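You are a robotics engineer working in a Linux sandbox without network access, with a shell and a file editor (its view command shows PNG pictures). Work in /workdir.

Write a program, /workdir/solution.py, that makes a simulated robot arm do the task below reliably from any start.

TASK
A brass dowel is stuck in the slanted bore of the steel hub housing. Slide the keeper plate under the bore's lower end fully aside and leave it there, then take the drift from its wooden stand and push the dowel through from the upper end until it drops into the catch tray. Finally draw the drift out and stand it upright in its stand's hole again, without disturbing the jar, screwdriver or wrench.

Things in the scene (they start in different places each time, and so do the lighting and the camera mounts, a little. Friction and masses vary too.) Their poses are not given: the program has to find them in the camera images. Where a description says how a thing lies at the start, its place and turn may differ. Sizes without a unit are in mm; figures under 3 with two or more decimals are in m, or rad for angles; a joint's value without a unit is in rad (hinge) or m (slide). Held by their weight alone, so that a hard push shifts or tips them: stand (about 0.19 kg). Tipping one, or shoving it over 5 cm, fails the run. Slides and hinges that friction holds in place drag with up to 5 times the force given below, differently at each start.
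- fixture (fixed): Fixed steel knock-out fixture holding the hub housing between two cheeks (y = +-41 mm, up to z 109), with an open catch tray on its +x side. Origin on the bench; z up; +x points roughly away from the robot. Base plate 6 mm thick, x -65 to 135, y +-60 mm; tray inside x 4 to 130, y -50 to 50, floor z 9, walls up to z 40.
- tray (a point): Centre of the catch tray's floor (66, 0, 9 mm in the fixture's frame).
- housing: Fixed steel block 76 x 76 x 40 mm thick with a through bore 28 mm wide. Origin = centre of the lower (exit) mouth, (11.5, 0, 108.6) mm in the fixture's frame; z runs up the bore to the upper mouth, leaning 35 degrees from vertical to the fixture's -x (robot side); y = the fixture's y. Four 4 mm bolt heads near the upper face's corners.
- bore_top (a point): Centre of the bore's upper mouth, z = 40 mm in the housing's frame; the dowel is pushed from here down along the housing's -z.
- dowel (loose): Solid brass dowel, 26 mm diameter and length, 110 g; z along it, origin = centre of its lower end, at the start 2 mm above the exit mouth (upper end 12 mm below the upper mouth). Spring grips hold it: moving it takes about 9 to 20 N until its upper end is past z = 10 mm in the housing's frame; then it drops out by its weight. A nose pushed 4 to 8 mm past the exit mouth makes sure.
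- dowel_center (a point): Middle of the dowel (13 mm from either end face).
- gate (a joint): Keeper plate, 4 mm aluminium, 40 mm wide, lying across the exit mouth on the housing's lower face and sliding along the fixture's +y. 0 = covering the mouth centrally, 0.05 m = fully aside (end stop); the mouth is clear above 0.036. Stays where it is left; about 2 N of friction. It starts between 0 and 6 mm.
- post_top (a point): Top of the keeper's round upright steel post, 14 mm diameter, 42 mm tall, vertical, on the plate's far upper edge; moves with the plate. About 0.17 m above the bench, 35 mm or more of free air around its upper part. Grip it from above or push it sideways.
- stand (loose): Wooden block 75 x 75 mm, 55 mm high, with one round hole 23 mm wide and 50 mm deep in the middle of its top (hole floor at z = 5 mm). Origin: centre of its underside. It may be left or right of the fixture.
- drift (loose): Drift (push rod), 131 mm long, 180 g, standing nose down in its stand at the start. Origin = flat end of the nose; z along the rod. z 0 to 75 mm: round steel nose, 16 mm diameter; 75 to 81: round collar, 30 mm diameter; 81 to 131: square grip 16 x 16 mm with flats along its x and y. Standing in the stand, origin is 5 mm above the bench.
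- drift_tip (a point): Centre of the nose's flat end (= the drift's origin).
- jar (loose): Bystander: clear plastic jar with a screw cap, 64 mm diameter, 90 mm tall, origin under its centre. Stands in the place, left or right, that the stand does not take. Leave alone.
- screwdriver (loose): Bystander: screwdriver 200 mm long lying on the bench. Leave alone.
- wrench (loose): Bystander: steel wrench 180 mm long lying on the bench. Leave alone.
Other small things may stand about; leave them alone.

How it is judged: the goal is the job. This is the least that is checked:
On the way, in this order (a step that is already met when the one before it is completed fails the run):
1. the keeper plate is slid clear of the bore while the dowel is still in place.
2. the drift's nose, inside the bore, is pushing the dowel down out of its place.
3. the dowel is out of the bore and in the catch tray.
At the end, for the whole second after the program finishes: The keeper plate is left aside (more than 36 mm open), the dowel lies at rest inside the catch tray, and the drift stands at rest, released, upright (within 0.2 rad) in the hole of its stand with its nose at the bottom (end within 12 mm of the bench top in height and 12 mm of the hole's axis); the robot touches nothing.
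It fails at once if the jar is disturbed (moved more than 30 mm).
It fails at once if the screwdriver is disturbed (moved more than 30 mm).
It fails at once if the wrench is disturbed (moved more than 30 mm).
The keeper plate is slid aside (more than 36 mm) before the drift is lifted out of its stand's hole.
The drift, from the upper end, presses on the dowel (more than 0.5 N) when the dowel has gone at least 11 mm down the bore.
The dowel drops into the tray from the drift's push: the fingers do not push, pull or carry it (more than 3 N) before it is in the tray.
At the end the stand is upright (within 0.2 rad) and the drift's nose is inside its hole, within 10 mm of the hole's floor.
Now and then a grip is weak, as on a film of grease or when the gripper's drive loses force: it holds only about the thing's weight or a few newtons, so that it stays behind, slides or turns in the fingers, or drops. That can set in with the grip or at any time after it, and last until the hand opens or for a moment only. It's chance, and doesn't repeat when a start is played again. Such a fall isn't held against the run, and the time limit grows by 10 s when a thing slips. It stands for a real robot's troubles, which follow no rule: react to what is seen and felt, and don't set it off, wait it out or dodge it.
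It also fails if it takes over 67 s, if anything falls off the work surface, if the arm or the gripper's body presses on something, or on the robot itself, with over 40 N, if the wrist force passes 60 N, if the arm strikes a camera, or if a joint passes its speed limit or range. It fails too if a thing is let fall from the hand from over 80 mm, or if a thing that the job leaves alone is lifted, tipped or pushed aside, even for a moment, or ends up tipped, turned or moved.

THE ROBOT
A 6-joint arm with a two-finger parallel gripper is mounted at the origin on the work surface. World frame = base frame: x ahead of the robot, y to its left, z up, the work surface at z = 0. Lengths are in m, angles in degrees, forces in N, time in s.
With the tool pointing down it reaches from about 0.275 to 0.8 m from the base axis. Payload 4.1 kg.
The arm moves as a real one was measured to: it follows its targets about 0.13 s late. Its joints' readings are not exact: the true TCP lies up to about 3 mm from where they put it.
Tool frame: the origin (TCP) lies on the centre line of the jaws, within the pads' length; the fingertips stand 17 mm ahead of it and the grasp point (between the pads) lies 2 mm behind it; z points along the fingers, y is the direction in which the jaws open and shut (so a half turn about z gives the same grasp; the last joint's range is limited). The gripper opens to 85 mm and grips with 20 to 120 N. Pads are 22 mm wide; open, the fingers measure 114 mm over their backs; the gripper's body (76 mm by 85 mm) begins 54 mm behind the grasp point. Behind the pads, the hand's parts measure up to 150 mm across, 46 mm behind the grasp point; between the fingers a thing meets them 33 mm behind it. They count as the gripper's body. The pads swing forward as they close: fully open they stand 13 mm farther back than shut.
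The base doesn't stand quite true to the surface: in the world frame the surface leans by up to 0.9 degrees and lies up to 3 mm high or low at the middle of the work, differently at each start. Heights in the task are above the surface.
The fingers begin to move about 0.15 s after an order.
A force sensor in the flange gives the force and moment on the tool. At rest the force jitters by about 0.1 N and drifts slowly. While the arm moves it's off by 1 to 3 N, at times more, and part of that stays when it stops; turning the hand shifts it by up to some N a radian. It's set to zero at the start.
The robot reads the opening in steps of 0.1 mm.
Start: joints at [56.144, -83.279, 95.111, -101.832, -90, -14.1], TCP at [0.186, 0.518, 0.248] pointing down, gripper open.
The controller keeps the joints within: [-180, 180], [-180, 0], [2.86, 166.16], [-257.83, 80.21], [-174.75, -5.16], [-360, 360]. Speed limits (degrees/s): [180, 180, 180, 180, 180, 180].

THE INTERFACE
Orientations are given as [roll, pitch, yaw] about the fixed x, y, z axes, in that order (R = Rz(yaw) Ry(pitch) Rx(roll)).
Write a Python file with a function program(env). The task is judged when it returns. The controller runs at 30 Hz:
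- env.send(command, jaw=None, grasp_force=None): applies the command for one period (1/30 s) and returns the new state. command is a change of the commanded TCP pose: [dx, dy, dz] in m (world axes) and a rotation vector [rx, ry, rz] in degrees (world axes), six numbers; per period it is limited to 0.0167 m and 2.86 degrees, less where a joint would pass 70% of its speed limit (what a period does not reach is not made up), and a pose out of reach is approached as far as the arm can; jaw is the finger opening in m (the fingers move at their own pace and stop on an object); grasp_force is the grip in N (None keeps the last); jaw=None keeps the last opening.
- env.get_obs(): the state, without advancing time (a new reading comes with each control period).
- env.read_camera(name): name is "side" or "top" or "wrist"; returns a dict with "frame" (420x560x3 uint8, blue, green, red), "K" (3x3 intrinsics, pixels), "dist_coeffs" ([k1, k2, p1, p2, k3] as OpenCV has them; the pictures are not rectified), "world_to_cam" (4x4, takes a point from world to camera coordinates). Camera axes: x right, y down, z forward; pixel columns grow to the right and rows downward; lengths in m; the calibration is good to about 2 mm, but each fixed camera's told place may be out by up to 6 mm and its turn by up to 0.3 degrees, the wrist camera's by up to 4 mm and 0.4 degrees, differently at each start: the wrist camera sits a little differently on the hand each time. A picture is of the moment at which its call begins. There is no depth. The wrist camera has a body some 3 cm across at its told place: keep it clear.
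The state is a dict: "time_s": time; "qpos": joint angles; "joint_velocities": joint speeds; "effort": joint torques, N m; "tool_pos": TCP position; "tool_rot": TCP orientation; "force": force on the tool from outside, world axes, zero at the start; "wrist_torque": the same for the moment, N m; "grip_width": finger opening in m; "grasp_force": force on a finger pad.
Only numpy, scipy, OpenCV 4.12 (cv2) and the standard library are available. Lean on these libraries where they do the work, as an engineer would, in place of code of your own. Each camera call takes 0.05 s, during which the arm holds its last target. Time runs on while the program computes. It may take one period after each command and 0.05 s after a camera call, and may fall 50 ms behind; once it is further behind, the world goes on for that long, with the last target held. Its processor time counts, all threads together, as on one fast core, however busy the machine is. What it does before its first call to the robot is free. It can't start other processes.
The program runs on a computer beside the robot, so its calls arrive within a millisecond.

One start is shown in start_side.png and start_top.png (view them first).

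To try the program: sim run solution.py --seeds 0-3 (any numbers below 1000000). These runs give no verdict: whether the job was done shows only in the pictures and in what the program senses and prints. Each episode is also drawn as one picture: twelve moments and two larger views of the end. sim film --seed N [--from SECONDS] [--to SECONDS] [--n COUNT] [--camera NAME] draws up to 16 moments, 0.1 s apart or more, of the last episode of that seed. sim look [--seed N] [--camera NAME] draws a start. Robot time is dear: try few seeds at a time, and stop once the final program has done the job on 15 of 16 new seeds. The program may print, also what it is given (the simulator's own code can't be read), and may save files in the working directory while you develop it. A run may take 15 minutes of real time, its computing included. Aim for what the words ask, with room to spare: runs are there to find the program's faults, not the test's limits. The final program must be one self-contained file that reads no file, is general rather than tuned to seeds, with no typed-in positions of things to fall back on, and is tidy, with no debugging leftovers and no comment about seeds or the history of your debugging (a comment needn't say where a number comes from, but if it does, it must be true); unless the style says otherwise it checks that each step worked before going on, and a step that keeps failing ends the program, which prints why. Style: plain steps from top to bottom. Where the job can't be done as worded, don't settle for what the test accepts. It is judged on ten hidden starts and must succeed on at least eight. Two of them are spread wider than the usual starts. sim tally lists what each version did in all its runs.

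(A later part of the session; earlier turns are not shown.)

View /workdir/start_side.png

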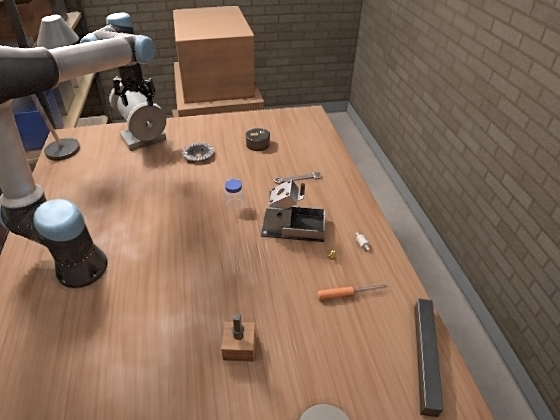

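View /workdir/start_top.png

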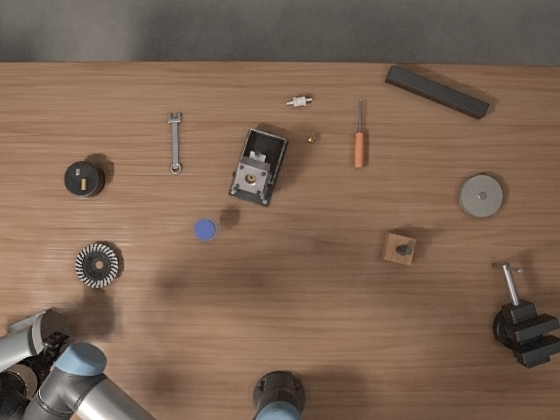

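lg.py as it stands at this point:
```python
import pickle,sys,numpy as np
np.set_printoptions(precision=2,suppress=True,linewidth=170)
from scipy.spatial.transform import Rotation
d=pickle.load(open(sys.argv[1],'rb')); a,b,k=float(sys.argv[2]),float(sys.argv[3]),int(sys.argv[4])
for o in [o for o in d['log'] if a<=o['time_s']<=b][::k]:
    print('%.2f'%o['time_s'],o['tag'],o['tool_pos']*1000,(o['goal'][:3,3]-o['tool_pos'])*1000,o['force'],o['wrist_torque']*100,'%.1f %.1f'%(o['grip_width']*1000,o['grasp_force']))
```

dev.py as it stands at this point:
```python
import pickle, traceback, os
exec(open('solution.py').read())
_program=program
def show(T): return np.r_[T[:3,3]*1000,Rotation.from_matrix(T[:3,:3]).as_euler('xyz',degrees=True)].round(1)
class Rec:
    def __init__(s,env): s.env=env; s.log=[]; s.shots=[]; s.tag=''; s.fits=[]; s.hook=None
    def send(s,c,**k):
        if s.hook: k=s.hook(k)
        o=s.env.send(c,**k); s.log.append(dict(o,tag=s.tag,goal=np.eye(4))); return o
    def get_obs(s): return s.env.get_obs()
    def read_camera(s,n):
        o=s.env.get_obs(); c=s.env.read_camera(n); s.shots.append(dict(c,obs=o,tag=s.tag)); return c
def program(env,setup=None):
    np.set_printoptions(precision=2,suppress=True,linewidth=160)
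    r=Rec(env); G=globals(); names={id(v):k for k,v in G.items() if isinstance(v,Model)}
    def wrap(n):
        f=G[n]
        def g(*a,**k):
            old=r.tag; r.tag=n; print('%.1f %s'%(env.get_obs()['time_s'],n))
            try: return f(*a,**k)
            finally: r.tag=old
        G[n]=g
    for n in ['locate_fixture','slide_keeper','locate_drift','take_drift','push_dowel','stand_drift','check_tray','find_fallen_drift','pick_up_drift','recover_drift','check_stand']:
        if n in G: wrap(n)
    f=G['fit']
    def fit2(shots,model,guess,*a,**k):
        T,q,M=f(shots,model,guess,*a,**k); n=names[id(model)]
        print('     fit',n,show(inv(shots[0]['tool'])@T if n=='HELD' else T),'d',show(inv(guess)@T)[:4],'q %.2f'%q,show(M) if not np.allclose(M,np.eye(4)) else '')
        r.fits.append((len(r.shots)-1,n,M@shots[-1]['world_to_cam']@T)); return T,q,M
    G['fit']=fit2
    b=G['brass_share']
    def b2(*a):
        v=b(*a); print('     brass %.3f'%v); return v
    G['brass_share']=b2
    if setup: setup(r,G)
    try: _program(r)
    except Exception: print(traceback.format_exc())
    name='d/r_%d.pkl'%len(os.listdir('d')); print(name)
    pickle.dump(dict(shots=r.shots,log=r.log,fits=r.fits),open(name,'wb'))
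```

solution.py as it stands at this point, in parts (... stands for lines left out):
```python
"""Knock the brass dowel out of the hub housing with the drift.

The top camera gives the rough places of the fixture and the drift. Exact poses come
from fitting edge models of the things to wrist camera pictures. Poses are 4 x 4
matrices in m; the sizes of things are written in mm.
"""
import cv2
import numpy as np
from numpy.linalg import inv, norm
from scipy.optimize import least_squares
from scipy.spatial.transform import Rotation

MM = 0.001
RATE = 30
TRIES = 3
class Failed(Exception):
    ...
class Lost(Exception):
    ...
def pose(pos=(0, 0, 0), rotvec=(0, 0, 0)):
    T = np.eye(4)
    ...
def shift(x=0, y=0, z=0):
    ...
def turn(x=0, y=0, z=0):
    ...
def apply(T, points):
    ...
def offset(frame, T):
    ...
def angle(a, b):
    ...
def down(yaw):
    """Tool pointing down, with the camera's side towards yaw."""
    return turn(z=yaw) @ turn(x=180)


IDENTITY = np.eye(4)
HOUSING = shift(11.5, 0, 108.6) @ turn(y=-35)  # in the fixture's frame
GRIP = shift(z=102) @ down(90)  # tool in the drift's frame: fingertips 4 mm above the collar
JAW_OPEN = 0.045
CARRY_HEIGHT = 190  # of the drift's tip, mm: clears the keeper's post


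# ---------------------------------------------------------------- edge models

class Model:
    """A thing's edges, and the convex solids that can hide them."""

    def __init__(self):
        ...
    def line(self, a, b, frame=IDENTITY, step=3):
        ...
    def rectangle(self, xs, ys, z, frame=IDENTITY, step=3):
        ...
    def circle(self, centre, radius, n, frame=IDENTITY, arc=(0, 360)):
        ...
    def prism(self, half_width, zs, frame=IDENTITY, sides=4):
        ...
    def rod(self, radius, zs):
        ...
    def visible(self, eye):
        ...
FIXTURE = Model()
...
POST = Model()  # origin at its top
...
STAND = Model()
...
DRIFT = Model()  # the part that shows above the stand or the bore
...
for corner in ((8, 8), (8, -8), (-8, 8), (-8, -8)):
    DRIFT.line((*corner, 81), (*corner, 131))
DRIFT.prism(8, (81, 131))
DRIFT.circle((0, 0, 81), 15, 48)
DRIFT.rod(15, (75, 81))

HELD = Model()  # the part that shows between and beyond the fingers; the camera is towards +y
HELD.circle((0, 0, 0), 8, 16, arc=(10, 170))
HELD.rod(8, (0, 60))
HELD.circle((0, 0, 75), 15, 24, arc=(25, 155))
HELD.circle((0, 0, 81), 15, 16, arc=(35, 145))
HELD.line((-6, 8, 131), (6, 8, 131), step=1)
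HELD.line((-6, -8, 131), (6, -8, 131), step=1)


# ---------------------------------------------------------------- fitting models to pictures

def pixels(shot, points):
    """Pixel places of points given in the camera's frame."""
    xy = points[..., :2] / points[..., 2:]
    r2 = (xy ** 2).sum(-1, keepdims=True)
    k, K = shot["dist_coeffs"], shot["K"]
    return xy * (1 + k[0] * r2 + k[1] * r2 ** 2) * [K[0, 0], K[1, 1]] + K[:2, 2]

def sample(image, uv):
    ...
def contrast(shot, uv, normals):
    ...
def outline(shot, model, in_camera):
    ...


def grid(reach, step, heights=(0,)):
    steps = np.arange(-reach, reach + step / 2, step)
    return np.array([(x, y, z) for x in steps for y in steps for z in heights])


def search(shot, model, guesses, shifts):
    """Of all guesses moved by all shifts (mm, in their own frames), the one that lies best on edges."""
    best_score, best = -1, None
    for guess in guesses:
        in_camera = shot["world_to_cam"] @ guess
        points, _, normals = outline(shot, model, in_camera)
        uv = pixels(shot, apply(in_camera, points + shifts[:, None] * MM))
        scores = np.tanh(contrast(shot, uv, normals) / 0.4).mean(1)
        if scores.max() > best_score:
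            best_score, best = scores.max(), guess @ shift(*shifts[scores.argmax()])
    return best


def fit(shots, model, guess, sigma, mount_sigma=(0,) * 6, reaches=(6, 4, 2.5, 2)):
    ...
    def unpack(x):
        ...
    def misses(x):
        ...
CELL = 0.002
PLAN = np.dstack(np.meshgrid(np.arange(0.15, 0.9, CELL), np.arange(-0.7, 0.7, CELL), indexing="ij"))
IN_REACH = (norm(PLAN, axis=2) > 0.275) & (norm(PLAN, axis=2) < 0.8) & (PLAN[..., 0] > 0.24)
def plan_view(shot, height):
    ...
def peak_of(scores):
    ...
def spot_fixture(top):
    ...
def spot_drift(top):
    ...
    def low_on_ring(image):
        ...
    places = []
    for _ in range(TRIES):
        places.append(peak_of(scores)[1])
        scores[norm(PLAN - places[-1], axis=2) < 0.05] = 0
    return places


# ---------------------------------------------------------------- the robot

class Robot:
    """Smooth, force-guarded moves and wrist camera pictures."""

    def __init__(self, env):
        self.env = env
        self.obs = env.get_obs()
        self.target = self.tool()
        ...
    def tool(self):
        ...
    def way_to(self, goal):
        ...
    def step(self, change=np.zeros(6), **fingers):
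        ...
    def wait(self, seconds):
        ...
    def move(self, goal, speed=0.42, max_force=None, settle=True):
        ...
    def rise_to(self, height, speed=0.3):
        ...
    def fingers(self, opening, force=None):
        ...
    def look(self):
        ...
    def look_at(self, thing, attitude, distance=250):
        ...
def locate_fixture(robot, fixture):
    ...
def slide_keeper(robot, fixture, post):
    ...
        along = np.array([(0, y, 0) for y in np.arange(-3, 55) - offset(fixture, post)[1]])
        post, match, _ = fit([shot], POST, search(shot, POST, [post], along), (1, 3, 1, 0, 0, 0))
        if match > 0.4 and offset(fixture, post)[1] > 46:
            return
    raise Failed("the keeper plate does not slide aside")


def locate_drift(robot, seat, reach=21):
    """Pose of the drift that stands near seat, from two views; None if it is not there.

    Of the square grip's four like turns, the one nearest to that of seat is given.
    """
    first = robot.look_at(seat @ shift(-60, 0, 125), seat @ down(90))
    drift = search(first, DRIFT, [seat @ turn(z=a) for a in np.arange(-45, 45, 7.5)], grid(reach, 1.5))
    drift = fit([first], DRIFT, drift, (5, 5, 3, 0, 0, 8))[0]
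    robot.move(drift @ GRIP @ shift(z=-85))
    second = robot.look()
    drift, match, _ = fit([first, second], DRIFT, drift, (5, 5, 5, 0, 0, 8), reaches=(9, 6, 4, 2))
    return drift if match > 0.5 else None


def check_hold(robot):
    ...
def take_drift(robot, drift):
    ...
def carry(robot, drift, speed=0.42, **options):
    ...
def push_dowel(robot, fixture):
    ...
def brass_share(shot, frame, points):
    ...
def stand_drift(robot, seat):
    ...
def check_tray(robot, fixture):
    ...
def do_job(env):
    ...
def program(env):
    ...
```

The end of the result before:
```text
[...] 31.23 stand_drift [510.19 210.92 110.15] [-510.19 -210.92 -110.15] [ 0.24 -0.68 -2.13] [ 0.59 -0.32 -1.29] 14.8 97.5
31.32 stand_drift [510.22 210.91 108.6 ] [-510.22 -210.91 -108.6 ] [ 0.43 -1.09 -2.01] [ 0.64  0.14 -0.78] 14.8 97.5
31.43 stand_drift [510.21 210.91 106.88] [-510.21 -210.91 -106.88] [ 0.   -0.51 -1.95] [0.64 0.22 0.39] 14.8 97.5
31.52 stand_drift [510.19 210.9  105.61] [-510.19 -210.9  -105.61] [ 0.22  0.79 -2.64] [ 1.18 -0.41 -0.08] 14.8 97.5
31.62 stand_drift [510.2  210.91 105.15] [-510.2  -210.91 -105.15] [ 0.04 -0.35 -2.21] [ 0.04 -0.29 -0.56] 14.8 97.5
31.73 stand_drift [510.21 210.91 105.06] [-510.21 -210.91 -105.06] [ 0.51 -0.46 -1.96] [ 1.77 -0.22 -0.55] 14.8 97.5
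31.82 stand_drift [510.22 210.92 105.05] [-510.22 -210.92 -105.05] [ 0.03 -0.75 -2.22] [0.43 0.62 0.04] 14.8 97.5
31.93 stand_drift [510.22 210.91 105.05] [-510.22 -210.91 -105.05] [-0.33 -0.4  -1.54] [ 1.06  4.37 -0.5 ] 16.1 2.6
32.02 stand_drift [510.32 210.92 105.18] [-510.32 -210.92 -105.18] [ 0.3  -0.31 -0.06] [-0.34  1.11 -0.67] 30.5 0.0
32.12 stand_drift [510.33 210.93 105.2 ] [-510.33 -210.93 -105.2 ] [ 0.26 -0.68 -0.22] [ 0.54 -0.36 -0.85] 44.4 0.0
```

```bash
cd /workdir; python3 lg.py d/r_4.pkl 17.68 17.95 1; cat > t5.py <<'E'
from solution import *; import pickle,solution as S
np.set_printoptions(precision=2,suppress=True,linewidth=160)
def prep(c):
    o=c['obs']; shot=dict(c,tool=pose(o['tool_pos'],Rotation.from_euler('xyz',o['tool_rot'],degrees=True).as_rotvec()))
    image = np.sqrt(cv2.GaussianBlur(shot["frame"].astype(np.float32), (0, 0), 0.9))
    shot["gradient"] = np.dstack([cv2.Sobel(image[..., channel], -1, *order) / 8 for channel in (0, 2) for order in ((1, 0), (0, 1))])
    return shot
def pads(w=85.4,tip=4):
    m=Model()
    for s in (-1,1):
        m.line((-11,s*w/2,tip),(11,s*w/2,tip),step=1); m.line((-11,s*w/2,tip),(-11,s*w/2,tip-20),step=1); m.line((11,s*w/2,tip),(11,s*(w/2+7),tip),step=.5)
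    return m
if __name__=='__main__':
  I=[]
  for f,idx in (('e1_590',(0,2)),('e2_598_160',(0,1)),('r_4',(1,2,3)),('r_3',(1,2,3)),('r_5',(1,2,3))):
    d=pickle.load(open(f'd/{f}.pkl','rb'))
    for i in idx:
        s=prep(d['shots'][i]); m=pads()
        T=search(s,m,[s['tool']],grid(6,.75,(-6,-4,-2,0,2,4,6))); T,q,_=fit([s],m,T,(3,3,3,0,0,0),reaches=(3,2,2))
        print(f,offset(s['tool'],T),q)
    im=cv2.resize(s['frame'][270:390,150:560],None,fx=3,fy=3,interpolation=cv2.INTER_CUBIC)
    for u,v in outline(s,m,s['world_to_cam']@T)[1]: cv2.circle(im,(int((u-149.5)*3),int((v-269.5)*3)),1,(0,255,0),-1)
    I.append(im)
  cv2.imwrite('m.png',np.vstack(I))
E
python3 t5.py
```

View /workdir/m.png

```text
17.69 take_drift [479.61 366.79 107.29] [-479.61 -366.79 -107.29] [-0.12 -0.82  1.79] [ 1.71  2.54 -0.92] 14.8 98.1
17.73 take_drift [479.6  366.78 107.33] [-479.6  -366.78 -107.33] [-0.03 -0.64  0.31] [ 3.41 -8.91 -1.34] 14.8 97.9
17.76 take_drift [479.5  366.73 107.42] [-479.5  -366.73 -107.42] [ 0.19 -0.55 -2.07] [-0.43  0.47 -0.93] 15.4 52.1
17.79 take_drift [479.39 366.66 107.8 ] [-479.39 -366.66 -107.8 ] [-0.71 -0.94 -2.36] [-1.1  -0.32 -1.63] 15.8 18.6
17.82 take_drift [479.36 366.63 108.72] [-479.36 -366.63 -108.72] [ 0.41 -0.02 -2.  ] [-1.25  0.34 -0.49] 15.8 12.6
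17.86 take_drift [479.36 366.61 110.18] [-479.36 -366.61 -110.18] [-0.98 -0.28 -1.33] [-1.27 -0.39 -1.57] 15.8 11.2
17.89 take_drift [479.37 366.6  112.09] [-479.37 -366.6  -112.09] [-0.41 -0.62 -3.35] [-1.5   3.25 -0.47] 14.7 99.5
17.93 take_drift [479.37 366.58 114.38] [-479.37 -366.58 -114.38] [-0.93 -0.72 -2.71] [ 0.11 -0.22 -0.17] 14.7 99.4
e1_590 [-1.75  1.54 -4.82] 0.7931034482758621
e1_590 [-1.48  1.5  -5.24] 0.7758620689655172
e2_598_160 [-2.9  -2.93 -1.59] 0.7844827586206896
e2_598_160 [-2.74 -3.03 -1.79] 0.8275862068965517
r_4 [-3.28  0.79 -2.4 ] 0.5775862068965517
r_4 [-3.2   0.63 -2.61] 0.7068965517241379
r_4 [-3.52  0.42 -1.54] 0.5431034482758621
r_3 [-1.03 -0.09 -2.69] 0.8362068965517241
r_3 [-1.01 -0.11 -2.7 ] 0.8448275862068966
r_3 [-0.89 -0.13 -2.79] 0.75
r_5 [-0.74 -0.1   2.33] 0.7931034482758621
r_5 [-0.87 -0.21  2.48] 0.7931034482758621
r_5 [0.75 0.27 0.44] 0.7586206896551724
```

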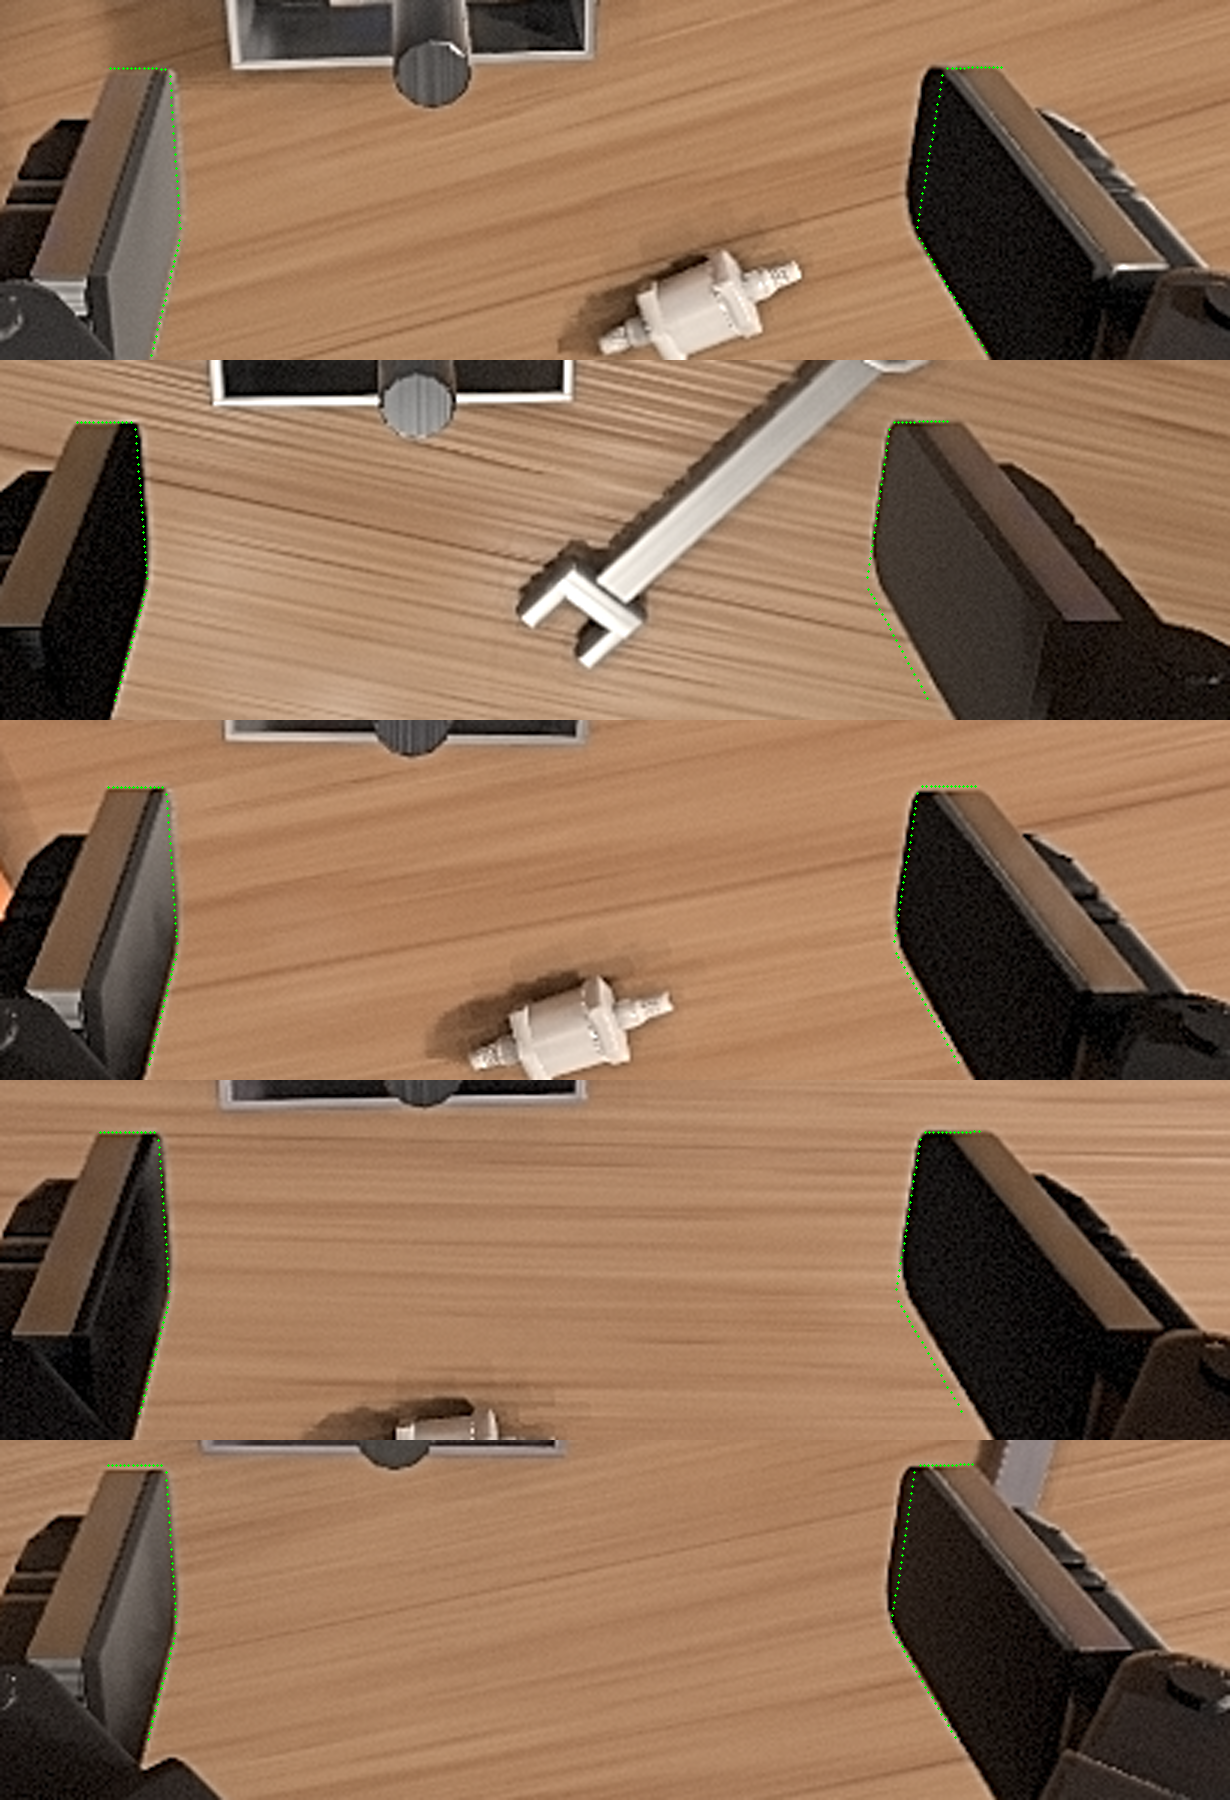

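```bash
cd /workdir; sed -i 's/m.line((-11,s\*w\/2,tip),(11,s\*w\/2,tip),step=1); m.line((-11,s\*w\/2,tip),(-11,s\*w\/2,tip-20),step=1);/m.line((-7,s*w\/2,tip),(9,s*w\/2,tip),step=.7);/' t5.py; python3 t5.py
```

```text
e1_590 [-3.83  1.14 -1.52] 0.972972972972973
e1_590 [-4.24  1.63 -0.75] 0.9594594594594594
e2_598_160 [-3.24 -2.73 -1.13] 1.0
e2_598_160 [-3.15 -2.87 -1.27] 1.0
r_4 [-4.79  0.67 -0.15] 1.0
r_4 [-4.88  0.49 -0.02] 1.0
r_4 [-4.54  0.57 -0.31] 0.972972972972973
r_3 [-1.49  0.1  -2.1 ] 1.0
r_3 [-1.5   0.08 -2.11] 1.0
r_3 [-1.33  0.11 -2.1 ] 1.0
r_5 [-1.17  0.07  2.81] 0.972972972972973
r_5 [-1.26 -0.04  3.  ] 0.972972972972973
r_5 [-1.    0.06  2.78] 0.972972972972973
```

```bash
cd /workdir; python3 - <<'E'
s=open('solution.py').read()
s=s.replace('''GRIP = shift(z=102) @ down(90)  # tool in the drift's frame: fingertips 4 mm above the collar
''','''GRIP = shift(z=104) @ down(90)  # tool in the drift's frame: fingertips 6 mm above the collar
SLANT_GRIP = shift(0, 5, 108) @ turn(x=-45) @ down(90)  # for a drift that lies with its +y up
LYING = shift(z=15) @ turn(x=84.7) @ shift(z=-75)  # resting on nose and collar; origin under the collar
''')
s=s.replace('''

# ---------------------------------------------------------------- fitting''','''
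WHOLE_DRIFT = copy.deepcopy(DRIFT)
WHOLE_DRIFT.circle((0, 0, 75), 15, 48)
WHOLE_DRIFT.circle((0, 0, 0), 8, 24)
WHOLE_DRIFT.rod(8, (0, 75))


# ---------------------------------------------------------------- fitting''')
s=s.replace('import cv2\n','import copy\n\nimport cv2\n')
s=s.replace('''

# ---------------------------------------------------------------- the robot''','''

def spot_fallen_drift(before, after, fixture, seat):
    """Place of the biggest change on the open bench between two top pictures."""
    old, new = plan_view(before, 15), plan_view(after, 15)
    change = abs(new * np.median(old[IN_REACH]) / np.median(new[IN_REACH]) - old).max(2)
    change = np.clip(change - 8, 0, 30)
    local = apply(inv(fixture), np.dstack([PLAN, 0 * IN_REACH])) / MM
    change[(abs(local[..., 0] - 35) < 100) & (abs(local[..., 1] - 10) < 75)] = 0
    change[norm(PLAN - seat[:2, 3], axis=2) < 45 * MM] = 0
    score, place = peak_of(cv2.GaussianBlur(change, (0, 0), 12))
    if score < 1:
        raise Failed("the fallen drift is not to be seen on the open bench")
    return place


# ---------------------------------------------------------------- the robot''')
a=s.index('def locate_drift'); 
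s=s[:a]+'''def on_bench(fixture, place):
    """A frame on the bench top at the world place (x, y), turned like the fixture."""
    return fixture @ shift(*offset(fixture, pose((*place, 0)))[:2])


def locate_drift(robot, seat, reach=9, lean=2):
    """Pose of the drift that stands within reach (mm) of seat, from two views; None if it is not there.

    Of the square grip's four like turns, the one nearest to that of seat is given.
    """
    first = robot.look_at(seat @ shift(-60, 0, 125), seat @ down(90))
    drift = search(first, DRIFT, [seat @ turn(z=a) for a in np.arange(-45, 45, 7.5)], grid(reach, 1.5))
    drift = fit([first], DRIFT, drift, (5, 5, 3, 0, 0, 8))[0]
    robot.move(drift @ GRIP @ shift(z=-85))
    second = robot.look()
    drift, match, _ = fit([first, second], DRIFT, drift, (5, 5, 5, lean, lean, 8), reaches=(9, 6, 4, 2))
    return drift if match > 0.55 else None


def find_stand(robot, fixture, top):
    """The drift's seat in the stand, that is, the drift's pose at the start."""
    for place in spot_drift(top):
        robot.rise_to(SAFE_HEIGHT)
        seat = locate_drift(robot, on_bench(fixture, place) @ shift(z=5), reach=21, lean=0)
        if seat is not None:
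            return seat
    raise Failed("the drift is not to be found")


def measure_hold(robot):
    """See how the drift sits in the fingers, where it may slide, or turn about the jaws' axis."""
    shot = robot.look()
    tool, sigma = shot["tool"], (2, 1, 1, 1, 0, 0)
    kept, kept_match, _ = fit([shot], HELD, tool @ robot.held, sigma)
    turned = [tool @ turn(y=a) @ robot.held for a in range(-40, 41, 2)]
    slides = np.array([(0, y, z) for y in (-3, -1.5, 0, 1.5, 3) for z in np.arange(-33, 12, 1.5)])
    moved, moved_match, _ = fit([shot], HELD, search(shot, HELD, turned, slides), sigma, reaches=(3, 2))
    if max(kept_match, moved_match) > 0.45:
        robot.held = inv(tool) @ (moved if moved_match > kept_match + 0.08 else kept)
    return shot


def holds_firmly(robot):
    """Whether the pads still press hard and the drift has kept its place between them."""
    before = robot.held
    measure_hold(robot)
    return robot.obs["grasp_force"] > GRIP_FORCE / 2 and norm(offset(before, robot.held)) < 4.5


def carry(robot, drift, speed=0.42, **options):
    """Move so that the held drift comes to the given pose."""
    return robot.move(drift @ inv(robot.held), speed, **options)


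def set_down(robot, seat):
    """Lower the drift along its axis until it is felt to rest on seat, let go and back off."""
    carry(robot, seat @ shift(z=7), 0.08, max_force=10, settle=False)
    carry(robot, seat @ shift(z=-3), 0.015, max_force=4)
    let_go(robot)


def let_go(robot):
    robot.held = None
    robot.fingers(JAW_OPEN)
    robot.move(robot.target @ shift(z=-70), 0.25, settle=False)


def take_drift(robot, drift):
    """Grip the drift and draw it up a little; if the grip proves weak, set it down and grip afresh."""
    for _ in range(TRIES):
        if drift is None:
            raise Lost
        robot.move(drift @ GRIP @ shift(z=-53), settle=False)
        if robot.move(drift @ GRIP, 0.1, max_force=12) and 12 < robot.fingers(0, GRIP_FORCE) < 19:
            robot.held = inv(GRIP)
            carry(robot, drift @ shift(z=25), 0.1)
            if holds_firmly(robot):
                return
            print("The grip on the drift is weak: gripping afresh.")
            set_down(robot, drift)
        else:
            let_go(robot)
        drift = locate_drift(robot, drift)
    raise Failed("the drift cannot be gripped firmly")


def draw_clear(robot):
    """Draw the drift out along its axis until its tip is at carrying height."""
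    drift = robot.target @ robot.held
    carry(robot, drift @ shift(z=(CARRY_HEIGHT - drift[2, 3] / MM) / drift[2, 2]), 0.25, settle=False)


def brass_share(shot, frame, points):
    """Share of the points (mm, in frame) at which the picture is brass yellow."""
    hsv = cv2.cvtColor(cv2.blur(shot["frame"], (3, 3)), cv2.COLOR_BGR2HSV)
    brass = cv2.inRange(hsv, (15, 110, 25), (35, 255, 255))
    uv = pixels(shot, apply(shot["world_to_cam"] @ frame, points * MM))
    return sample(brass, uv[None]).mean() / 255


def push_dowel(robot, fixture):
    """Line the nose up with the bore by sight, push it through, draw it out and see the bore empty."""
    carry(robot, fixture @ HOUSING @ shift(z=100), settle=False)
    for attempt in range(TRIES):
        carry(robot, fixture @ HOUSING @ shift(z=70), 0.12)
        shot = measure_hold(robot)
        seen, match, _ = fit([shot], FIXTURE, fixture, (2, 2, 2, 0, 0, 0), reaches=(8, 5, 3, 2))
        bore = (seen if match > 0.4 else fixture) @ HOUSING
        carry(robot, bore @ shift(z=46), 0.1)
        through = (carry(robot, bore @ shift(z=35), 0.025, max_force=8, settle=False)
                   and carry(robot, bore @ shift(z=-8 - 6 * attempt), 0.03, max_force=30))
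        if through:
            carry(robot, bore @ shift(z=12), 0.1)
            if not holds_firmly(robot):
                print("The grip on the drift is weak: resting it in the bore and gripping afresh.")
                set_down(robot, bore @ COLLAR_ON_FACE)
                take_drift(robot, locate_drift(robot, bore @ COLLAR_ON_FACE))
        draw_clear(robot)
        robot.wait(0.25)
        if brass_share(measure_hold(robot), bore, grid(9, 1, (40,))) < 0.15 and through:
            return
    raise Failed("the dowel does not come out of the bore")


def stand_drift(robot, seat):
    """Lower the drift into the stand's hole and let go. Returns the seat as last seen."""
    carry(robot, seat @ shift(z=CARRY_HEIGHT), settle=False)
    for aside in (0, 3, -3):  # the camera judges worst along its line of sight
        carry(robot, seat @ shift(z=85), 0.25)
        shot = measure_hold(robot)
        turns = [seat @ shift(z=-5) @ turn(z=a) for a in range(0, 90, 3)]
        stand, match, _ = fit([shot], STAND, search(shot, STAND, turns, grid(12, 1.5)), (3, 3, 0, 0, 0, 3))
        if match > 0.45:
            seat = seat @ shift(*offset(seat, stand)[:2])
        carry(robot, seat @ shift(0, aside, 56), 0.1)
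        if carry(robot, seat @ shift(0, aside, 42), 0.025, max_force=6, settle=False):
            set_down(robot, seat @ shift(y=aside))
            return seat
    raise Failed("the drift does not go into the stand's hole")


def heading(T, axis):
    """Compass direction of one of T's axes, within half a turn of the tool's usual yaw of 90 degrees."""
    return (np.degrees(np.arctan2(T[1, axis], T[0, axis])) + 90) % 360 - 90


def pick_up_drift(robot, fixture, place):
    """Grip the drift that lies near place, at a slant so that it can be stood upright, and lift it."""
    bench = on_bench(fixture, place)
    first = robot.look_at(bench, down(90), 370)
    guesses = [bench @ turn(z=a) @ LYING @ turn(z=roll) for a in range(0, 360, 6) for roll in (0, 45)]
    drift = search(first, WHOLE_DRIFT, guesses, grid(39, 3), frame=bench)
    drift = search(first, WHOLE_DRIFT, [drift @ turn(z=roll) for roll in range(0, 90, 10)], grid(3, 1), frame=bench)
    drift = fit([first], WHOLE_DRIFT, drift, (3, 3, 3, 2, 3, 10))[0]

    def upside(drift):
        """The drift's frame, turned about its axis so that +y is up."""
        return drift @ turn(z=np.degrees(np.arctan2(-drift[2, 0], drift[2, 1])))

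    grip = upside(drift) @ SLANT_GRIP
    robot.move(shift(z=140) @ grip, settle=False)
    robot.move(shift(z=40) @ grip @ shift(z=-30), 0.2, max_force=15)
    drift, match, _ = fit([first, robot.look()], WHOLE_DRIFT, drift, (3, 3, 3, 2, 2, 10), reaches=(9, 6, 4, 2))
    if match < 0.45:
        raise Failed("the fallen drift does not lie where it can be picked up")
    grip = upside(drift) @ SLANT_GRIP
    robot.move(shift(z=8) @ grip, 0.08, max_force=10)
    robot.move(grip, 0.02, max_force=5)
    if not 12 < robot.fingers(0, GRIP_FORCE) < 25:
        let_go(robot)
        raise Lost
    robot.held = inv(robot.tool()) @ upside(drift)
    robot.move(shift(z=25) @ robot.target, 0.1)
    measure_hold(robot)
    robot.rise_to(CARRY_HEIGHT + 100)


def recover_drift(robot, fixture, seat, lookout, top):
    """Find the lost drift, and stand it in the stand if it lies on the bench.

    Returns its pose (None if it is lost again) and the seat as last seen.
    """
    robot.step(jaw=JAW_OPEN)
    for rest in (seat, fixture @ HOUSING @ COLLAR_ON_FACE):
        if norm(offset(rest, robot.tool())[:2]) < 30:
            if offset(rest, robot.tool())[2] < 180:
                robot.move(rest @ GRIP @ shift(z=-80), 0.25, settle=False)
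            drift = locate_drift(robot, rest)
            if drift is not None:
                return drift, seat
    robot.rise_to(SAFE_HEIGHT)
    robot.move(lookout)
    pick_up_drift(robot, fixture, spot_fallen_drift(top, robot.env.read_camera("top"), fixture, seat))

    # Stand it up with the hand on the robot's side of the stand, turning so that the wrist does not wind up.
    hand_side = 180 + np.degrees(np.arctan2(seat[1, 3], seat[0, 3]))
    robot.move(pose(robot.target[:3, 3]) @ down((heading(robot.target, 0) + hand_side) / 2), settle=False)
    spin = hand_side - heading(seat, 1)
    seat = stand_drift(robot, seat @ turn(z=spin)) @ turn(z=-spin)
    robot.rise_to(SAFE_HEIGHT)
    return locate_drift(robot, seat), seat


def check_tray(robot, fixture):
    """Look under the housing from the far side for the dowel."""
    robot.rise_to(SAFE_HEIGHT)
    shot = robot.look_at(fixture @ shift(35, 0, 20), fixture @ down(0), 370)
    if brass_share(shot, fixture @ shift(60, 0, 22), grid(46, 2)) < 0.015:
        raise Failed("the dowel is not to be seen in the tray")


def do_job(env):
    robot = Robot(env)
    lookout = shift(z=30) @ robot.target  # here the arm is out of the top camera's way
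    robot.move(lookout)
    top = env.read_camera("top")

    fixture, post = locate_fixture(robot, spot_fixture(top))
    slide_keeper(robot, fixture, post)
    drift = seat = find_stand(robot, fixture, top)

    dowel_out = False
    for _ in range(TRIES + 1):
        try:
            if drift is None:
                drift, seat = recover_drift(robot, fixture, seat, lookout, top)
            if not (dowel_out and stands_in(seat, drift)):
                take_drift(robot, drift)
                draw_clear(robot)
                if not dowel_out:
                    push_dowel(robot, fixture)
                    dowel_out = True
                seat = stand_drift(robot, seat)
                drift = locate_drift(robot, seat)
            if stands_in(seat, drift):
                break
        except Lost:
            print("The drift has left the fingers: looking for it.")
            drift = None
    else:
        raise Failed("the drift keeps getting away")

    if robot.obs["time_s"] < 60:
        check_tray(robot, fixture)
    else:
        print("No time is left for a last look into the tray.")


def program(env):
    try:
        do_job(env)
        print("Done: the keeper is aside, the dowel is out and the drift is in its stand.")
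    except Failed as reason:
        print("Stopped:", reason)
'''
s=s.replace('''def find_stand''','''def stands_in(seat, drift):
    """Whether the drift was seen upright, with its nose at the bottom of the stand's hole."""
    return drift is not None and norm(offset(seat, drift)) < 9 and angle(seat[:3, 2], drift[:3, 2]) < 10


def find_stand''')
s=s.replace('''JAW_OPEN = 0.045
CARRY_HEIGHT = 190  # of the drift's tip, mm: clears the keeper's post
''','''COLLAR_ON_FACE = shift(z=-35)  # the drift resting in the bore, in the housing's frame
JAW_OPEN = 0.045
GRIP_FORCE = 100
SAFE_HEIGHT = 240  # mm: with the TCP this high, the empty hand clears the keeper's post
CARRY_HEIGHT = 195  # mm: the same for the drift's tip
''')
s=s.replace('''def search(shot, model, guesses, shifts):
    """Of all guesses moved by all shifts (mm, in their own frames), the one that lies best on edges."""''','''def search(shot, model, guesses, shifts, frame=None):
    """Of all guesses moved by all shifts (mm, along frame's axes or their own), the one that lies best on edges."""''')
s=s.replace('''        uv = pixels(shot, apply(in_camera, points + shifts[:, None] * MM))
''','''        moves = shifts if frame is None else shifts @ frame[:3, :3].T @ guess[:3, :3]
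        uv = pixels(shot, apply(in_camera, points) + (moves * MM @ in_camera[:3, :3].T)[:, None])
''').replace("shift(*shifts[scores.argmax()])","shift(*moves[scores.argmax()])")
open('solution.py','w').write(s)
E
cat > t6.py <<'E'
from t5 import *
import time
class R: pass
rng=np.random.default_rng(0)
for f in ('r_3','r_4','r_5'):
    d=pickle.load(open(f'd/{f}.pkl','rb'))
    for j,n,T in d['fits']:
        if n!='HELD': continue
        s=prep(d['shots'][j]); true=inv(s['tool'])@inv(s['world_to_cam'])@T; out=[]
        for a,z in ((0,0),(0,4),(0,7),(0,12),(0,22),(0,-6),(4,0),(-5,3),(12,8),(-20,5)):
            r=R(); r.look=lambda:s; r.held=turn(y=a)@true@shift(z=z); t=time.time(); measure_hold(r); t=time.time()-t
            o=offset(true,r.held); out.append('(%.1f %.1f)'%(o[1],o[2]))
        print(f,j,*out,round(t,2))
E
python3 t6.py
```

```text
r_3 7 (-0.5 -0.2) (-1.2 -1.4) (-1.2 -1.4) (-0.5 -0.2) (-1.2 -1.4) (-0.5 -0.2) (-0.5 -0.2) (-0.5 2.3) (-0.5 0.2) (-0.5 0.2) 0.09
r_3 8 (0.2 -0.4) (0.3 -3.4) (0.3 -3.4) (0.3 -3.0) (0.3 -3.4) (0.3 -3.0) (0.3 -3.0) (0.3 -2.0) (0.2 -3.7) (0.2 -3.7) 0.09
r_3 9 (0.2 -2.9) (0.7 2.8) (0.2 -3.2) (0.2 -2.9) (0.2 -3.2) (0.2 -2.9) (0.2 -2.9) (0.2 -1.8) (-0.0 -0.0) (-0.0 -0.0) 0.09
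r_3 10 (0.0 -0.1) (-0.1 -0.3) (-0.1 -0.3) (-0.0 -0.0) (-0.1 -0.3) (-0.0 -0.0) (-0.0 -0.0) (-1.0 -4.6) (0.2 -2.9) (0.2 -2.9) 0.09
r_4 7 (-0.7 -0.5) (-0.7 3.7) (-1.5 -1.8) (-1.5 -1.5) (-1.5 -1.8) (-1.5 -1.5) (-1.5 -1.5) (-2.6 -1.4) (-1.7 3.6) (-1.7 3.6) 0.09
r_4 8 (0.1 -0.7) (0.2 -4.0) (0.2 -4.0) (0.1 -0.7) (0.2 -4.0) (-0.7 -6.3) (0.1 -0.7) (0.2 -1.8) (0.0 -0.4) (0.0 -0.4) 0.09
r_4 9 (0.0 -0.5) (-0.0 -0.8) (-0.0 -0.8) (0.0 -0.5) (-0.0 -0.8) (0.0 -0.5) (0.0 -0.5) (0.0 -1.7) (0.1 -0.2) (0.1 -0.2) 0.1
r_4 10 (0.2 -0.1) (0.3 -3.4) (0.6 7.0) (0.2 -0.1) (0.3 -3.4) (0.2 -0.1) (0.2 -0.1) (0.2 -1.3) (0.2 0.2) (0.2 0.2) 0.1
r_5 7 (-0.6 -0.5) (0.4 3.9) (-1.2 -1.9) (-0.5 -0.5) (-1.2 -1.9) (-0.5 -0.5) (-0.5 -0.5) (-1.4 -0.3) (-1.2 -2.3) (-1.2 -2.3) 0.1
r_5 8 (0.6 -3.9) (0.7 -3.5) (0.7 -3.5) (0.6 -3.9) (0.7 -3.5) (0.6 -3.9) (0.6 -3.9) (0.7 -2.1) (0.7 -3.7) (0.7 -3.7) 0.09
r_5 9 (0.1 -0.4) (0.7 -3.3) (0.7 -3.3) (0.1 -0.4) (0.7 -3.3) (0.1 -0.4) (0.1 -0.4) (0.7 -2.0) (0.6 -3.5) (0.6 -3.5) 0.1
r_5 10 (0.1 -0.5) (0.8 3.0) (0.5 -3.2) (0.0 -0.5) (0.5 -3.2) (0.0 -0.5) (0.0 -0.5) (0.6 -1.8) (0.5 -3.6) (0.5 -3.6) 0.09
```

```bash
cd /workdir; cat > t7.py <<'E'
from t5 import *
I=[]
for f,j0 in (('r_5',8),('r_3',8),('r_3',10)):
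    d=pickle.load(open(f'd/{f}.pkl','rb'))
    for j,n,T in d['fits']:
        if n!='HELD' or j!=j0: continue
        s=prep(d['shots'][j]); G=inv(s['world_to_cam'])@T
        for z in (0,-3.6):
            D,q,_=fit([s],HELD,G@shift(z=z),(2,1,1,1,0,0),reaches=(2,2)); print(offset(s['tool'],D),q)
            im=cv2.resize(s['frame'][190:410,290:365],None,fx=4,fy=4,interpolation=cv2.INTER_CUBIC); im=(255*(im/255)**.6).astype(np.uint8)
            for u,v in outline(s,HELD,s['world_to_cam']@D)[1]: cv2.circle(im,(int((u-289.5)*4),int((v-189.5)*4)),1,(0,255,0),-1)
            I.append(im)
cv2.imwrite('m.png',np.hstack(I))
E
python3 t7.py
```

View /workdir/m.png

```text
[ -0.5    0.1  104.09] 0.6612903225806451
[ -0.04   0.19 106.93] 0.5645161290322581
[ -0.51   0.41 103.13] 0.7661290322580645
[ -0.88   0.3  106.48] 0.5483870967741935
[ -0.73   0.36 103.4 ] 0.7258064516129032
[ -0.99   0.25 106.92] 0.5564516129032258
```

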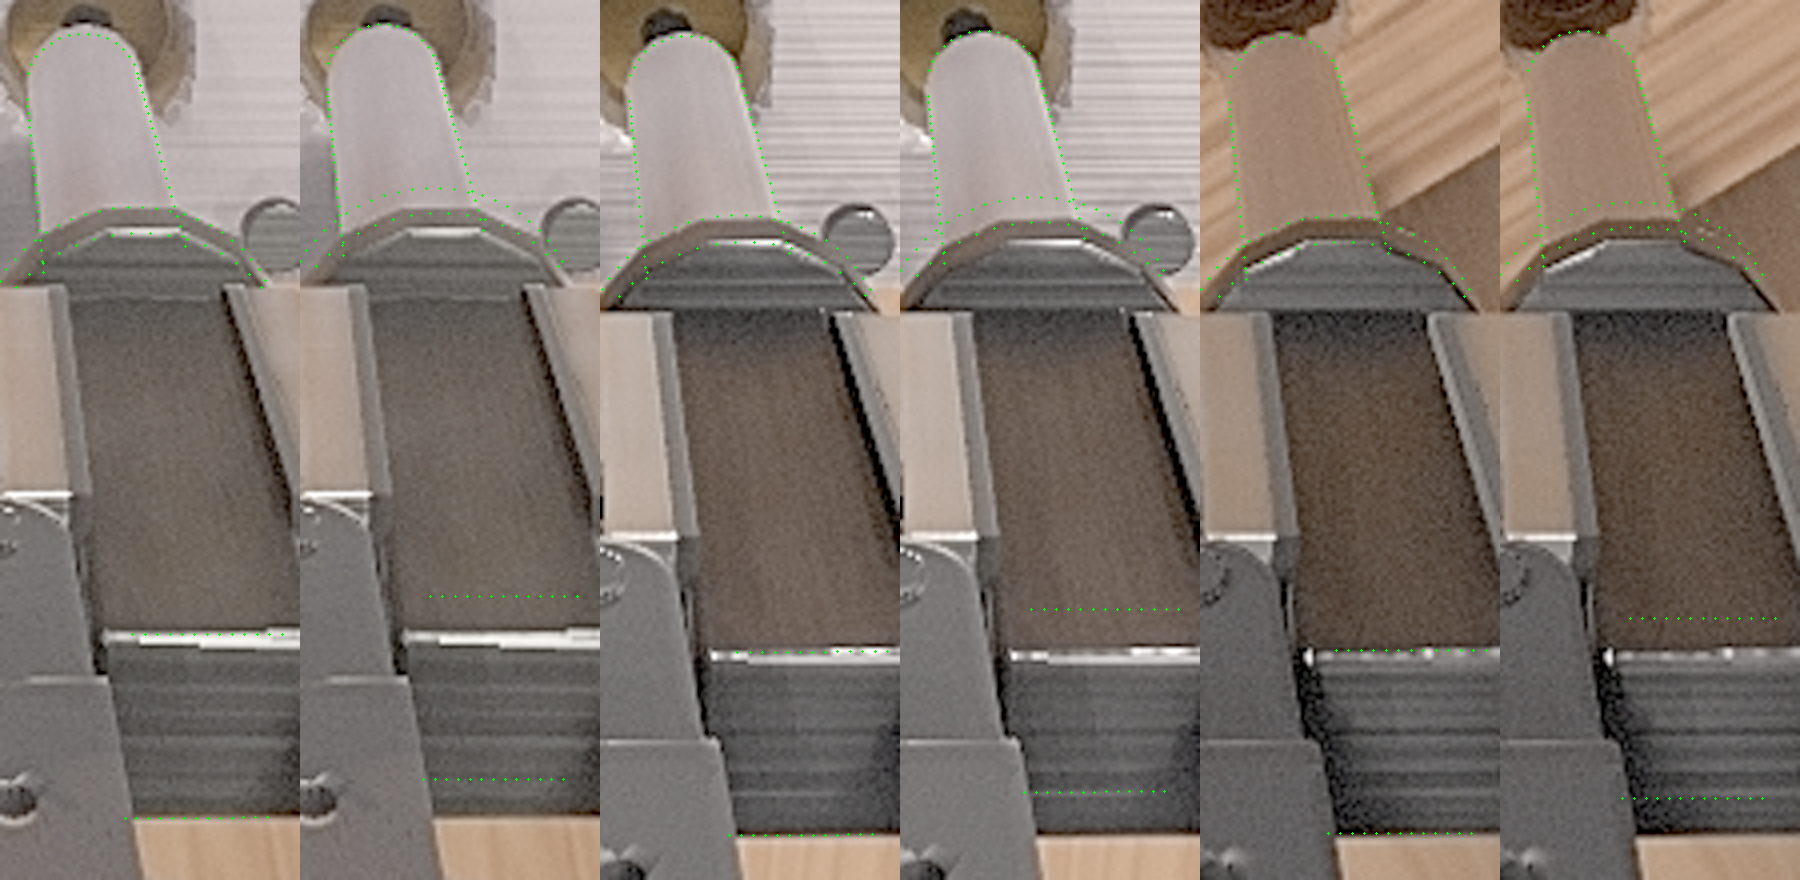

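```bash
cd /workdir; python3 - <<'E'
s=open('solution.py').read()
a=s.index('HELD.circle((0, 0, 0)'); b=s.index('WHOLE_DRIFT = ')
s=s[:a]+'''HELD.circle((0, 0, 0.7), 7.8, 16, arc=(10, 170))
HELD.rod(7.8, (1, 55))
HELD.circle((0, 0, 75.3), 14.6, 24, arc=(25, 155))
HELD.circle((0, 0, 80.7), 14.6, 12, arc=(35, 145))
HELD.line((-6, 8, 130.7), (6, 8, 130.7), step=0.8)
HELD.line((-6, -8, 130.7), (6, -8, 130.7), step=0.8)

'''+s[b:]
s=s.replace('''(2, 1, 1, 1, 0, 0)
    kept, kept_match, _ = fit([shot], HELD, tool @ robot.held, sigma)''','''(2, 0.7, 0.5, 0.5, 0, 0)
    kept, kept_match, _ = fit([shot], HELD, tool @ robot.held, sigma, reaches=(4, 2.5, 2))''')
s=s.replace("for y in (-3, -1.5, 0, 1.5, 3) for z in np.arange(-33, 12, 1.5)]","for y in range(-3, 4) for z in range(-33, 12)]").replace("sigma, reaches=(3, 2))","sigma, reaches=(2.5, 2))").replace("kept_match + 0.08","kept_match + 0.05")
open('solution.py','w').write(s)
E
python3 t6.py
```

```text
r_3 7 (0.2 0.1) (0.2 0.1) (0.2 0.1) (0.2 0.1) (0.2 0.1) (0.2 0.1) (0.2 0.1) (-0.3 1.9) (0.2 0.1) (0.2 0.1) 0.16
r_3 8 (0.5 0.0) (1.1 1.0) (1.1 1.0) (1.1 1.0) (1.1 1.0) (1.1 1.0) (1.1 1.0) (0.9 -1.0) (1.1 1.0) (1.1 1.0) 0.16
r_3 9 (0.4 0.1) (0.4 0.1) (0.4 0.1) (0.4 0.1) (0.4 0.1) (0.4 0.1) (0.4 0.1) (0.8 -0.9) (0.4 0.1) (0.4 0.1) 0.16
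r_3 10 (0.4 0.1) (1.0 1.0) (1.0 1.0) (1.0 1.0) (1.0 1.0) (1.0 1.0) (1.0 1.0) (0.8 -0.9) (1.0 1.0) (1.0 1.0) 0.16
r_4 7 (0.1 -0.0) (-0.7 -0.9) (0.1 7.1) (-0.1 12.0) (-0.7 -0.9) (-0.7 -0.9) (-0.7 -0.9) (-1.4 1.0) (-0.7 -0.9) (-0.7 -0.9) 0.16
r_4 8 (1.5 -2.2) (1.5 -2.2) (1.5 -2.2) (1.5 -2.2) (1.5 -2.2) (1.5 -2.2) (1.5 -2.2) (1.5 -0.1) (1.5 -2.2) (1.5 -2.2) 0.16
r_4 9 (1.0 0.9) (1.0 0.9) (1.0 0.9) (1.0 0.9) (1.0 0.9) (1.0 0.9) (1.0 0.9) (1.3 -0.1) (1.0 0.9) (1.0 0.9) 0.16
r_4 10 (1.1 1.0) (1.1 1.0) (1.1 1.0) (1.1 1.0) (1.1 1.0) (1.1 1.0) (1.1 1.0) (1.5 0.1) (1.1 1.0) (1.1 1.0) 0.16
r_5 7 (0.2 -0.0) (0.2 -0.0) (0.2 -0.0) (0.2 -0.0) (0.2 -0.0) (0.2 -0.0) (0.2 -0.0) (-0.4 1.8) (0.2 -0.0) (0.2 -0.0) 0.17
r_5 8 (2.3 -1.1) (2.3 -1.1) (2.3 -1.1) (2.3 -1.1) (2.3 -1.1) (2.3 -1.1) (2.3 -1.1) (2.6 -3.8) (2.3 -1.1) (2.3 -1.1) 0.16
r_5 9 (2.3 -1.1) (2.3 -1.1) (2.3 -1.1) (2.3 -1.1) (2.3 -1.1) (2.3 -1.1) (2.3 -1.1) (2.2 1.0) (2.3 -1.1) (2.3 -1.1) 0.17
r_5 10 (1.6 -2.0) (1.6 -2.0) (1.6 -2.0) (1.6 -2.0) (1.6 -2.0) (1.6 -2.0) (1.6 -2.0) (1.6 0.0) (1.6 -2.0) (1.6 -2.0) 0.17
```

```bash
cd /workdir; sed -i 's/HELD.circle((0, 0, 0.7), 7.8,/HELD.circle((0, 0, 0.3), 7.9,/; s/HELD.rod(7.8,/HELD.rod(7.9,/' solution.py
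python3 - <<'E'
s=open('dev.py').read()
s=s.replace("'check_stand'","'set_down'")
s=s.replace("    name='d/r_%d.pkl'%len(os.listdir('d'))","""    w=[(o['time_s'],o['grasp_force']) for a,o in zip(r.log,r.log[1:]) if 0.010<o['grip_width']<0.0175 and o['grasp_force']<30 and abs(a['grip_width']-o['grip_width'])<.0003]
    if w: print('WEAK',len(w),np.round(w[0],1),np.round(w[-1],1))
    name='d/r_%d.pkl'%(int(r.shots[0]['frame'].sum())%10000)""")
open('dev.py','w').write(s)
E
cat > drop.py <<'E'
exec(open('dev.py').read())
_dev=program
def program(env):
    def setup(r,G):
        st={'n':0}
        def hook(k):
            if r.tag=='push_dowel' or st['n']:
                st['n']+=1
                if st['n']==20: return dict(k,jaw=0.022)
                if st['n']==30: return dict(k,jaw=0.0)
            return k
        r.hook=hook
    _dev(env,setup)
E
sim run drop.py --seeds 5
```

```text
seed 5: ran (73.98 s, 4.66 s of it while the program computed)
  peaks (forces smoothed over 0.04 s; joint_speed as a share of its limit): {'wrist_N': 28.65, 'joint_speed': 0.51}
  printed:
    1.1 locate_fixture
         fit FIXTURE [522.7  -4.   -2.3   0.5   0.2  -7.2] d [-2.  -2.6 -2.3  0.5] q 0.86 [ 1.4 -3.  -0.   0.  -0.1 -0. ]
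         fit POST [577.3 -12.1 172.9   0.5   0.2  -7.2] d [ 0.6  0.3  0.4 -0. ] q 0.85 
    6.1 slide_keeper
         fit POST [583.6  37.  173.2   0.5   0.2  -7.2] d [ 0.  -0.3 -0.1 -0. ] q 0.62 
    12.0 locate_drift
         fit DRIFT [414.6 213.3   1.2   0.5   0.2 -10.7] d [ 1.2 -1.1 -3.6  0. ] q 0.84 
         fit DRIFT [413.6 214.5   3.9   0.5   0.2  -6.9] d [-1.2  0.9  2.7  0. ] q 0.62 
    15.2 take_drift
         fit HELD [  -0.1    0.   103.9 -180.     0.    90. ] d [ 0.  -0.1  0.1  0. ] q 0.79 
         fit HELD [  -0.2    0.   104.  -180.     0.    90. ] d [ 0.  -0.2  0.   0. ] q 0.80 
    19.2 push_dowel
    The drift has left the fingers: looking for it.
    20.4 recover_drift
    20.4 locate_drift
         fit DRIFT [554.8  -6.2  77.  -21.3 -28.2  32.9] d [-0.1 -0.9 -0.5 -0. ] q 0.49 
         fit DRIFT [553.1  -5.3  74.9 -17.4 -28.1  28.6] d [-1.8  2.  -0.8  1.8] q 0.45 
    25.4 pick_up_drift
         fit WHOLE_DRIFT [377.2  20.9   4.   85.5 -16.3  16.2] d [ 1.4 -3.   0.8 -0.1] q 0.77 
         fit WHOLE_DRIFT [377.3  22.2   5.   84.4 -16.6  16.5] d [ 0.7  1.  -1.2 -1. ] q 0.67 
         fit HELD [  72.7   -0.6   79.9 -134.7   -0.    90. ] d [-0.6 -0.   0.1  0.3] q 0.48 
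         fit HELD [  65.7    0.    85.8 -138.5   -0.    90. ] d [0.  0.3 0.1 0.5] q 0.80 
    38.3 stand_drift
         fit HELD [  66.    -0.    85.7 -138.3   -0.    90. ] d [-0.1  0.3 -0.1  0.2] q 0.90 
         fit HELD [  66.4   -0.1   85.3 -138.1   -0.    90. ] d [-0.1 -0.2 -0.   0.4] q 0.96 
         fit STAND [415.  216.   -1.1  -0.5  -0.3 167.9] d [ 0.3 -0.2 -0.   0. ] q 0.65 
    42.9 set_down
    45.9 locate_drift
         fit DRIFT [414.5 213.    1.5   0.5  -0.1  29.1] d [-0.5 -0.8 -2.3  0. ] q 0.88 
         fit DRIFT [414.7 213.7  -0.8   1.1  -0.3  30. ] d [ 0.5  0.6 -2.3  0.6] q 0.85 
    49.6 take_drift
         fit HELD [   0.2    0.1  103.9 -179.8    0.    90. ] d [0.1 0.2 0.1 0.2] q 0.55 
         fit HELD [   2.2   -0.   101.2 -179.9   -0.    90. ] d [-0.   0.2 -0.2  0.1] q 0.71 
    53.7 push_dowel
         fit HELD [   2.2   -0.3  101.3 -180.    -0.    90. ] d [-0.3  0.  -0.1 -0.1] q 0.82 
         fit HELD [   1.5   -0.2  103.  -179.7    0.    90. ] d [-0.2  0.3  0.2  0.2] q 0.80 
         fit FIXTURE [523.2  -4.2  -3.9   0.5   0.2  -7.2] d [ 0.5 -0.1 -1.5 -0. ] q 0.67 
         fit HELD [  2.1  -0.3 101.2 179.9   0.   90. ] d [ 0.  -0.1  0.  -0.1] q 0.75 
         fit HELD [  2.1  -0.3 101.2 179.9   0.   90. ] d [ 0.  -0.1  0.  -0.1] q 0.74 
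         fit HELD [  2.   -0.4 101.3 179.9   0.   90. ] d [-0.  -0.1 -0.  -0. ] q 0.83 
         fit HELD [  2.6  -0.4 100.4 179.9   0.   90. ] d [-0.1 -0.5 -0.1 -0.1] q 0.83 
         brass 0.000
    61.8 stand_drift
         fit HELD [  2.1  -0.3 101.3 180.   -0.   90. ] d [ 0.   0.1 -0.   0. ] q 0.90 
         fit HELD [  1.5  -0.3 102.2 180.   -0.   90. ] d [0.1 0.5 0.1 0.1] q 0.85 
         fit STAND [415.1 221.7  -1.1   0.2  -0.5  78.6] d [ 1.1 -0.3 -0.   0. ] q 0.61 
         fit HELD [   2.3   -0.3  101.3 -180.    -0.    90. ] d [0.1 0.2 0.  0.1] q 0.78 
         fit HELD [   2.3   -0.3  101.3 -180.     0.    90. ] d [0.  0.2 0.  0.1] q 0.81 
         fit STAND [413.5 213.6  -1.1   0.3  -0.4  77.4] d [ 0.7 -0.2 -0.   0. ] q 0.62 
    68.4 set_down
    71.1 locate_drift
         fit DRIFT [415.1 215.7   1.5   0.5   0.2  -9.6] d [ 1.  -0.5 -2.4  0. ] q 0.88 
         fit DRIFT [415.  217.2   4.6   0.7  -0.2  -6.4] d [-0.4  1.5  3.   0.2] q 0.73 
    No time is left for a last look into the tray.
    Done: the keeper is aside, the dowel is out and the drift is in its stand.
    d/r_2136.pkl
seed 5 drawn, picture: /workdir/pics/film_7_5.png
1 run
```

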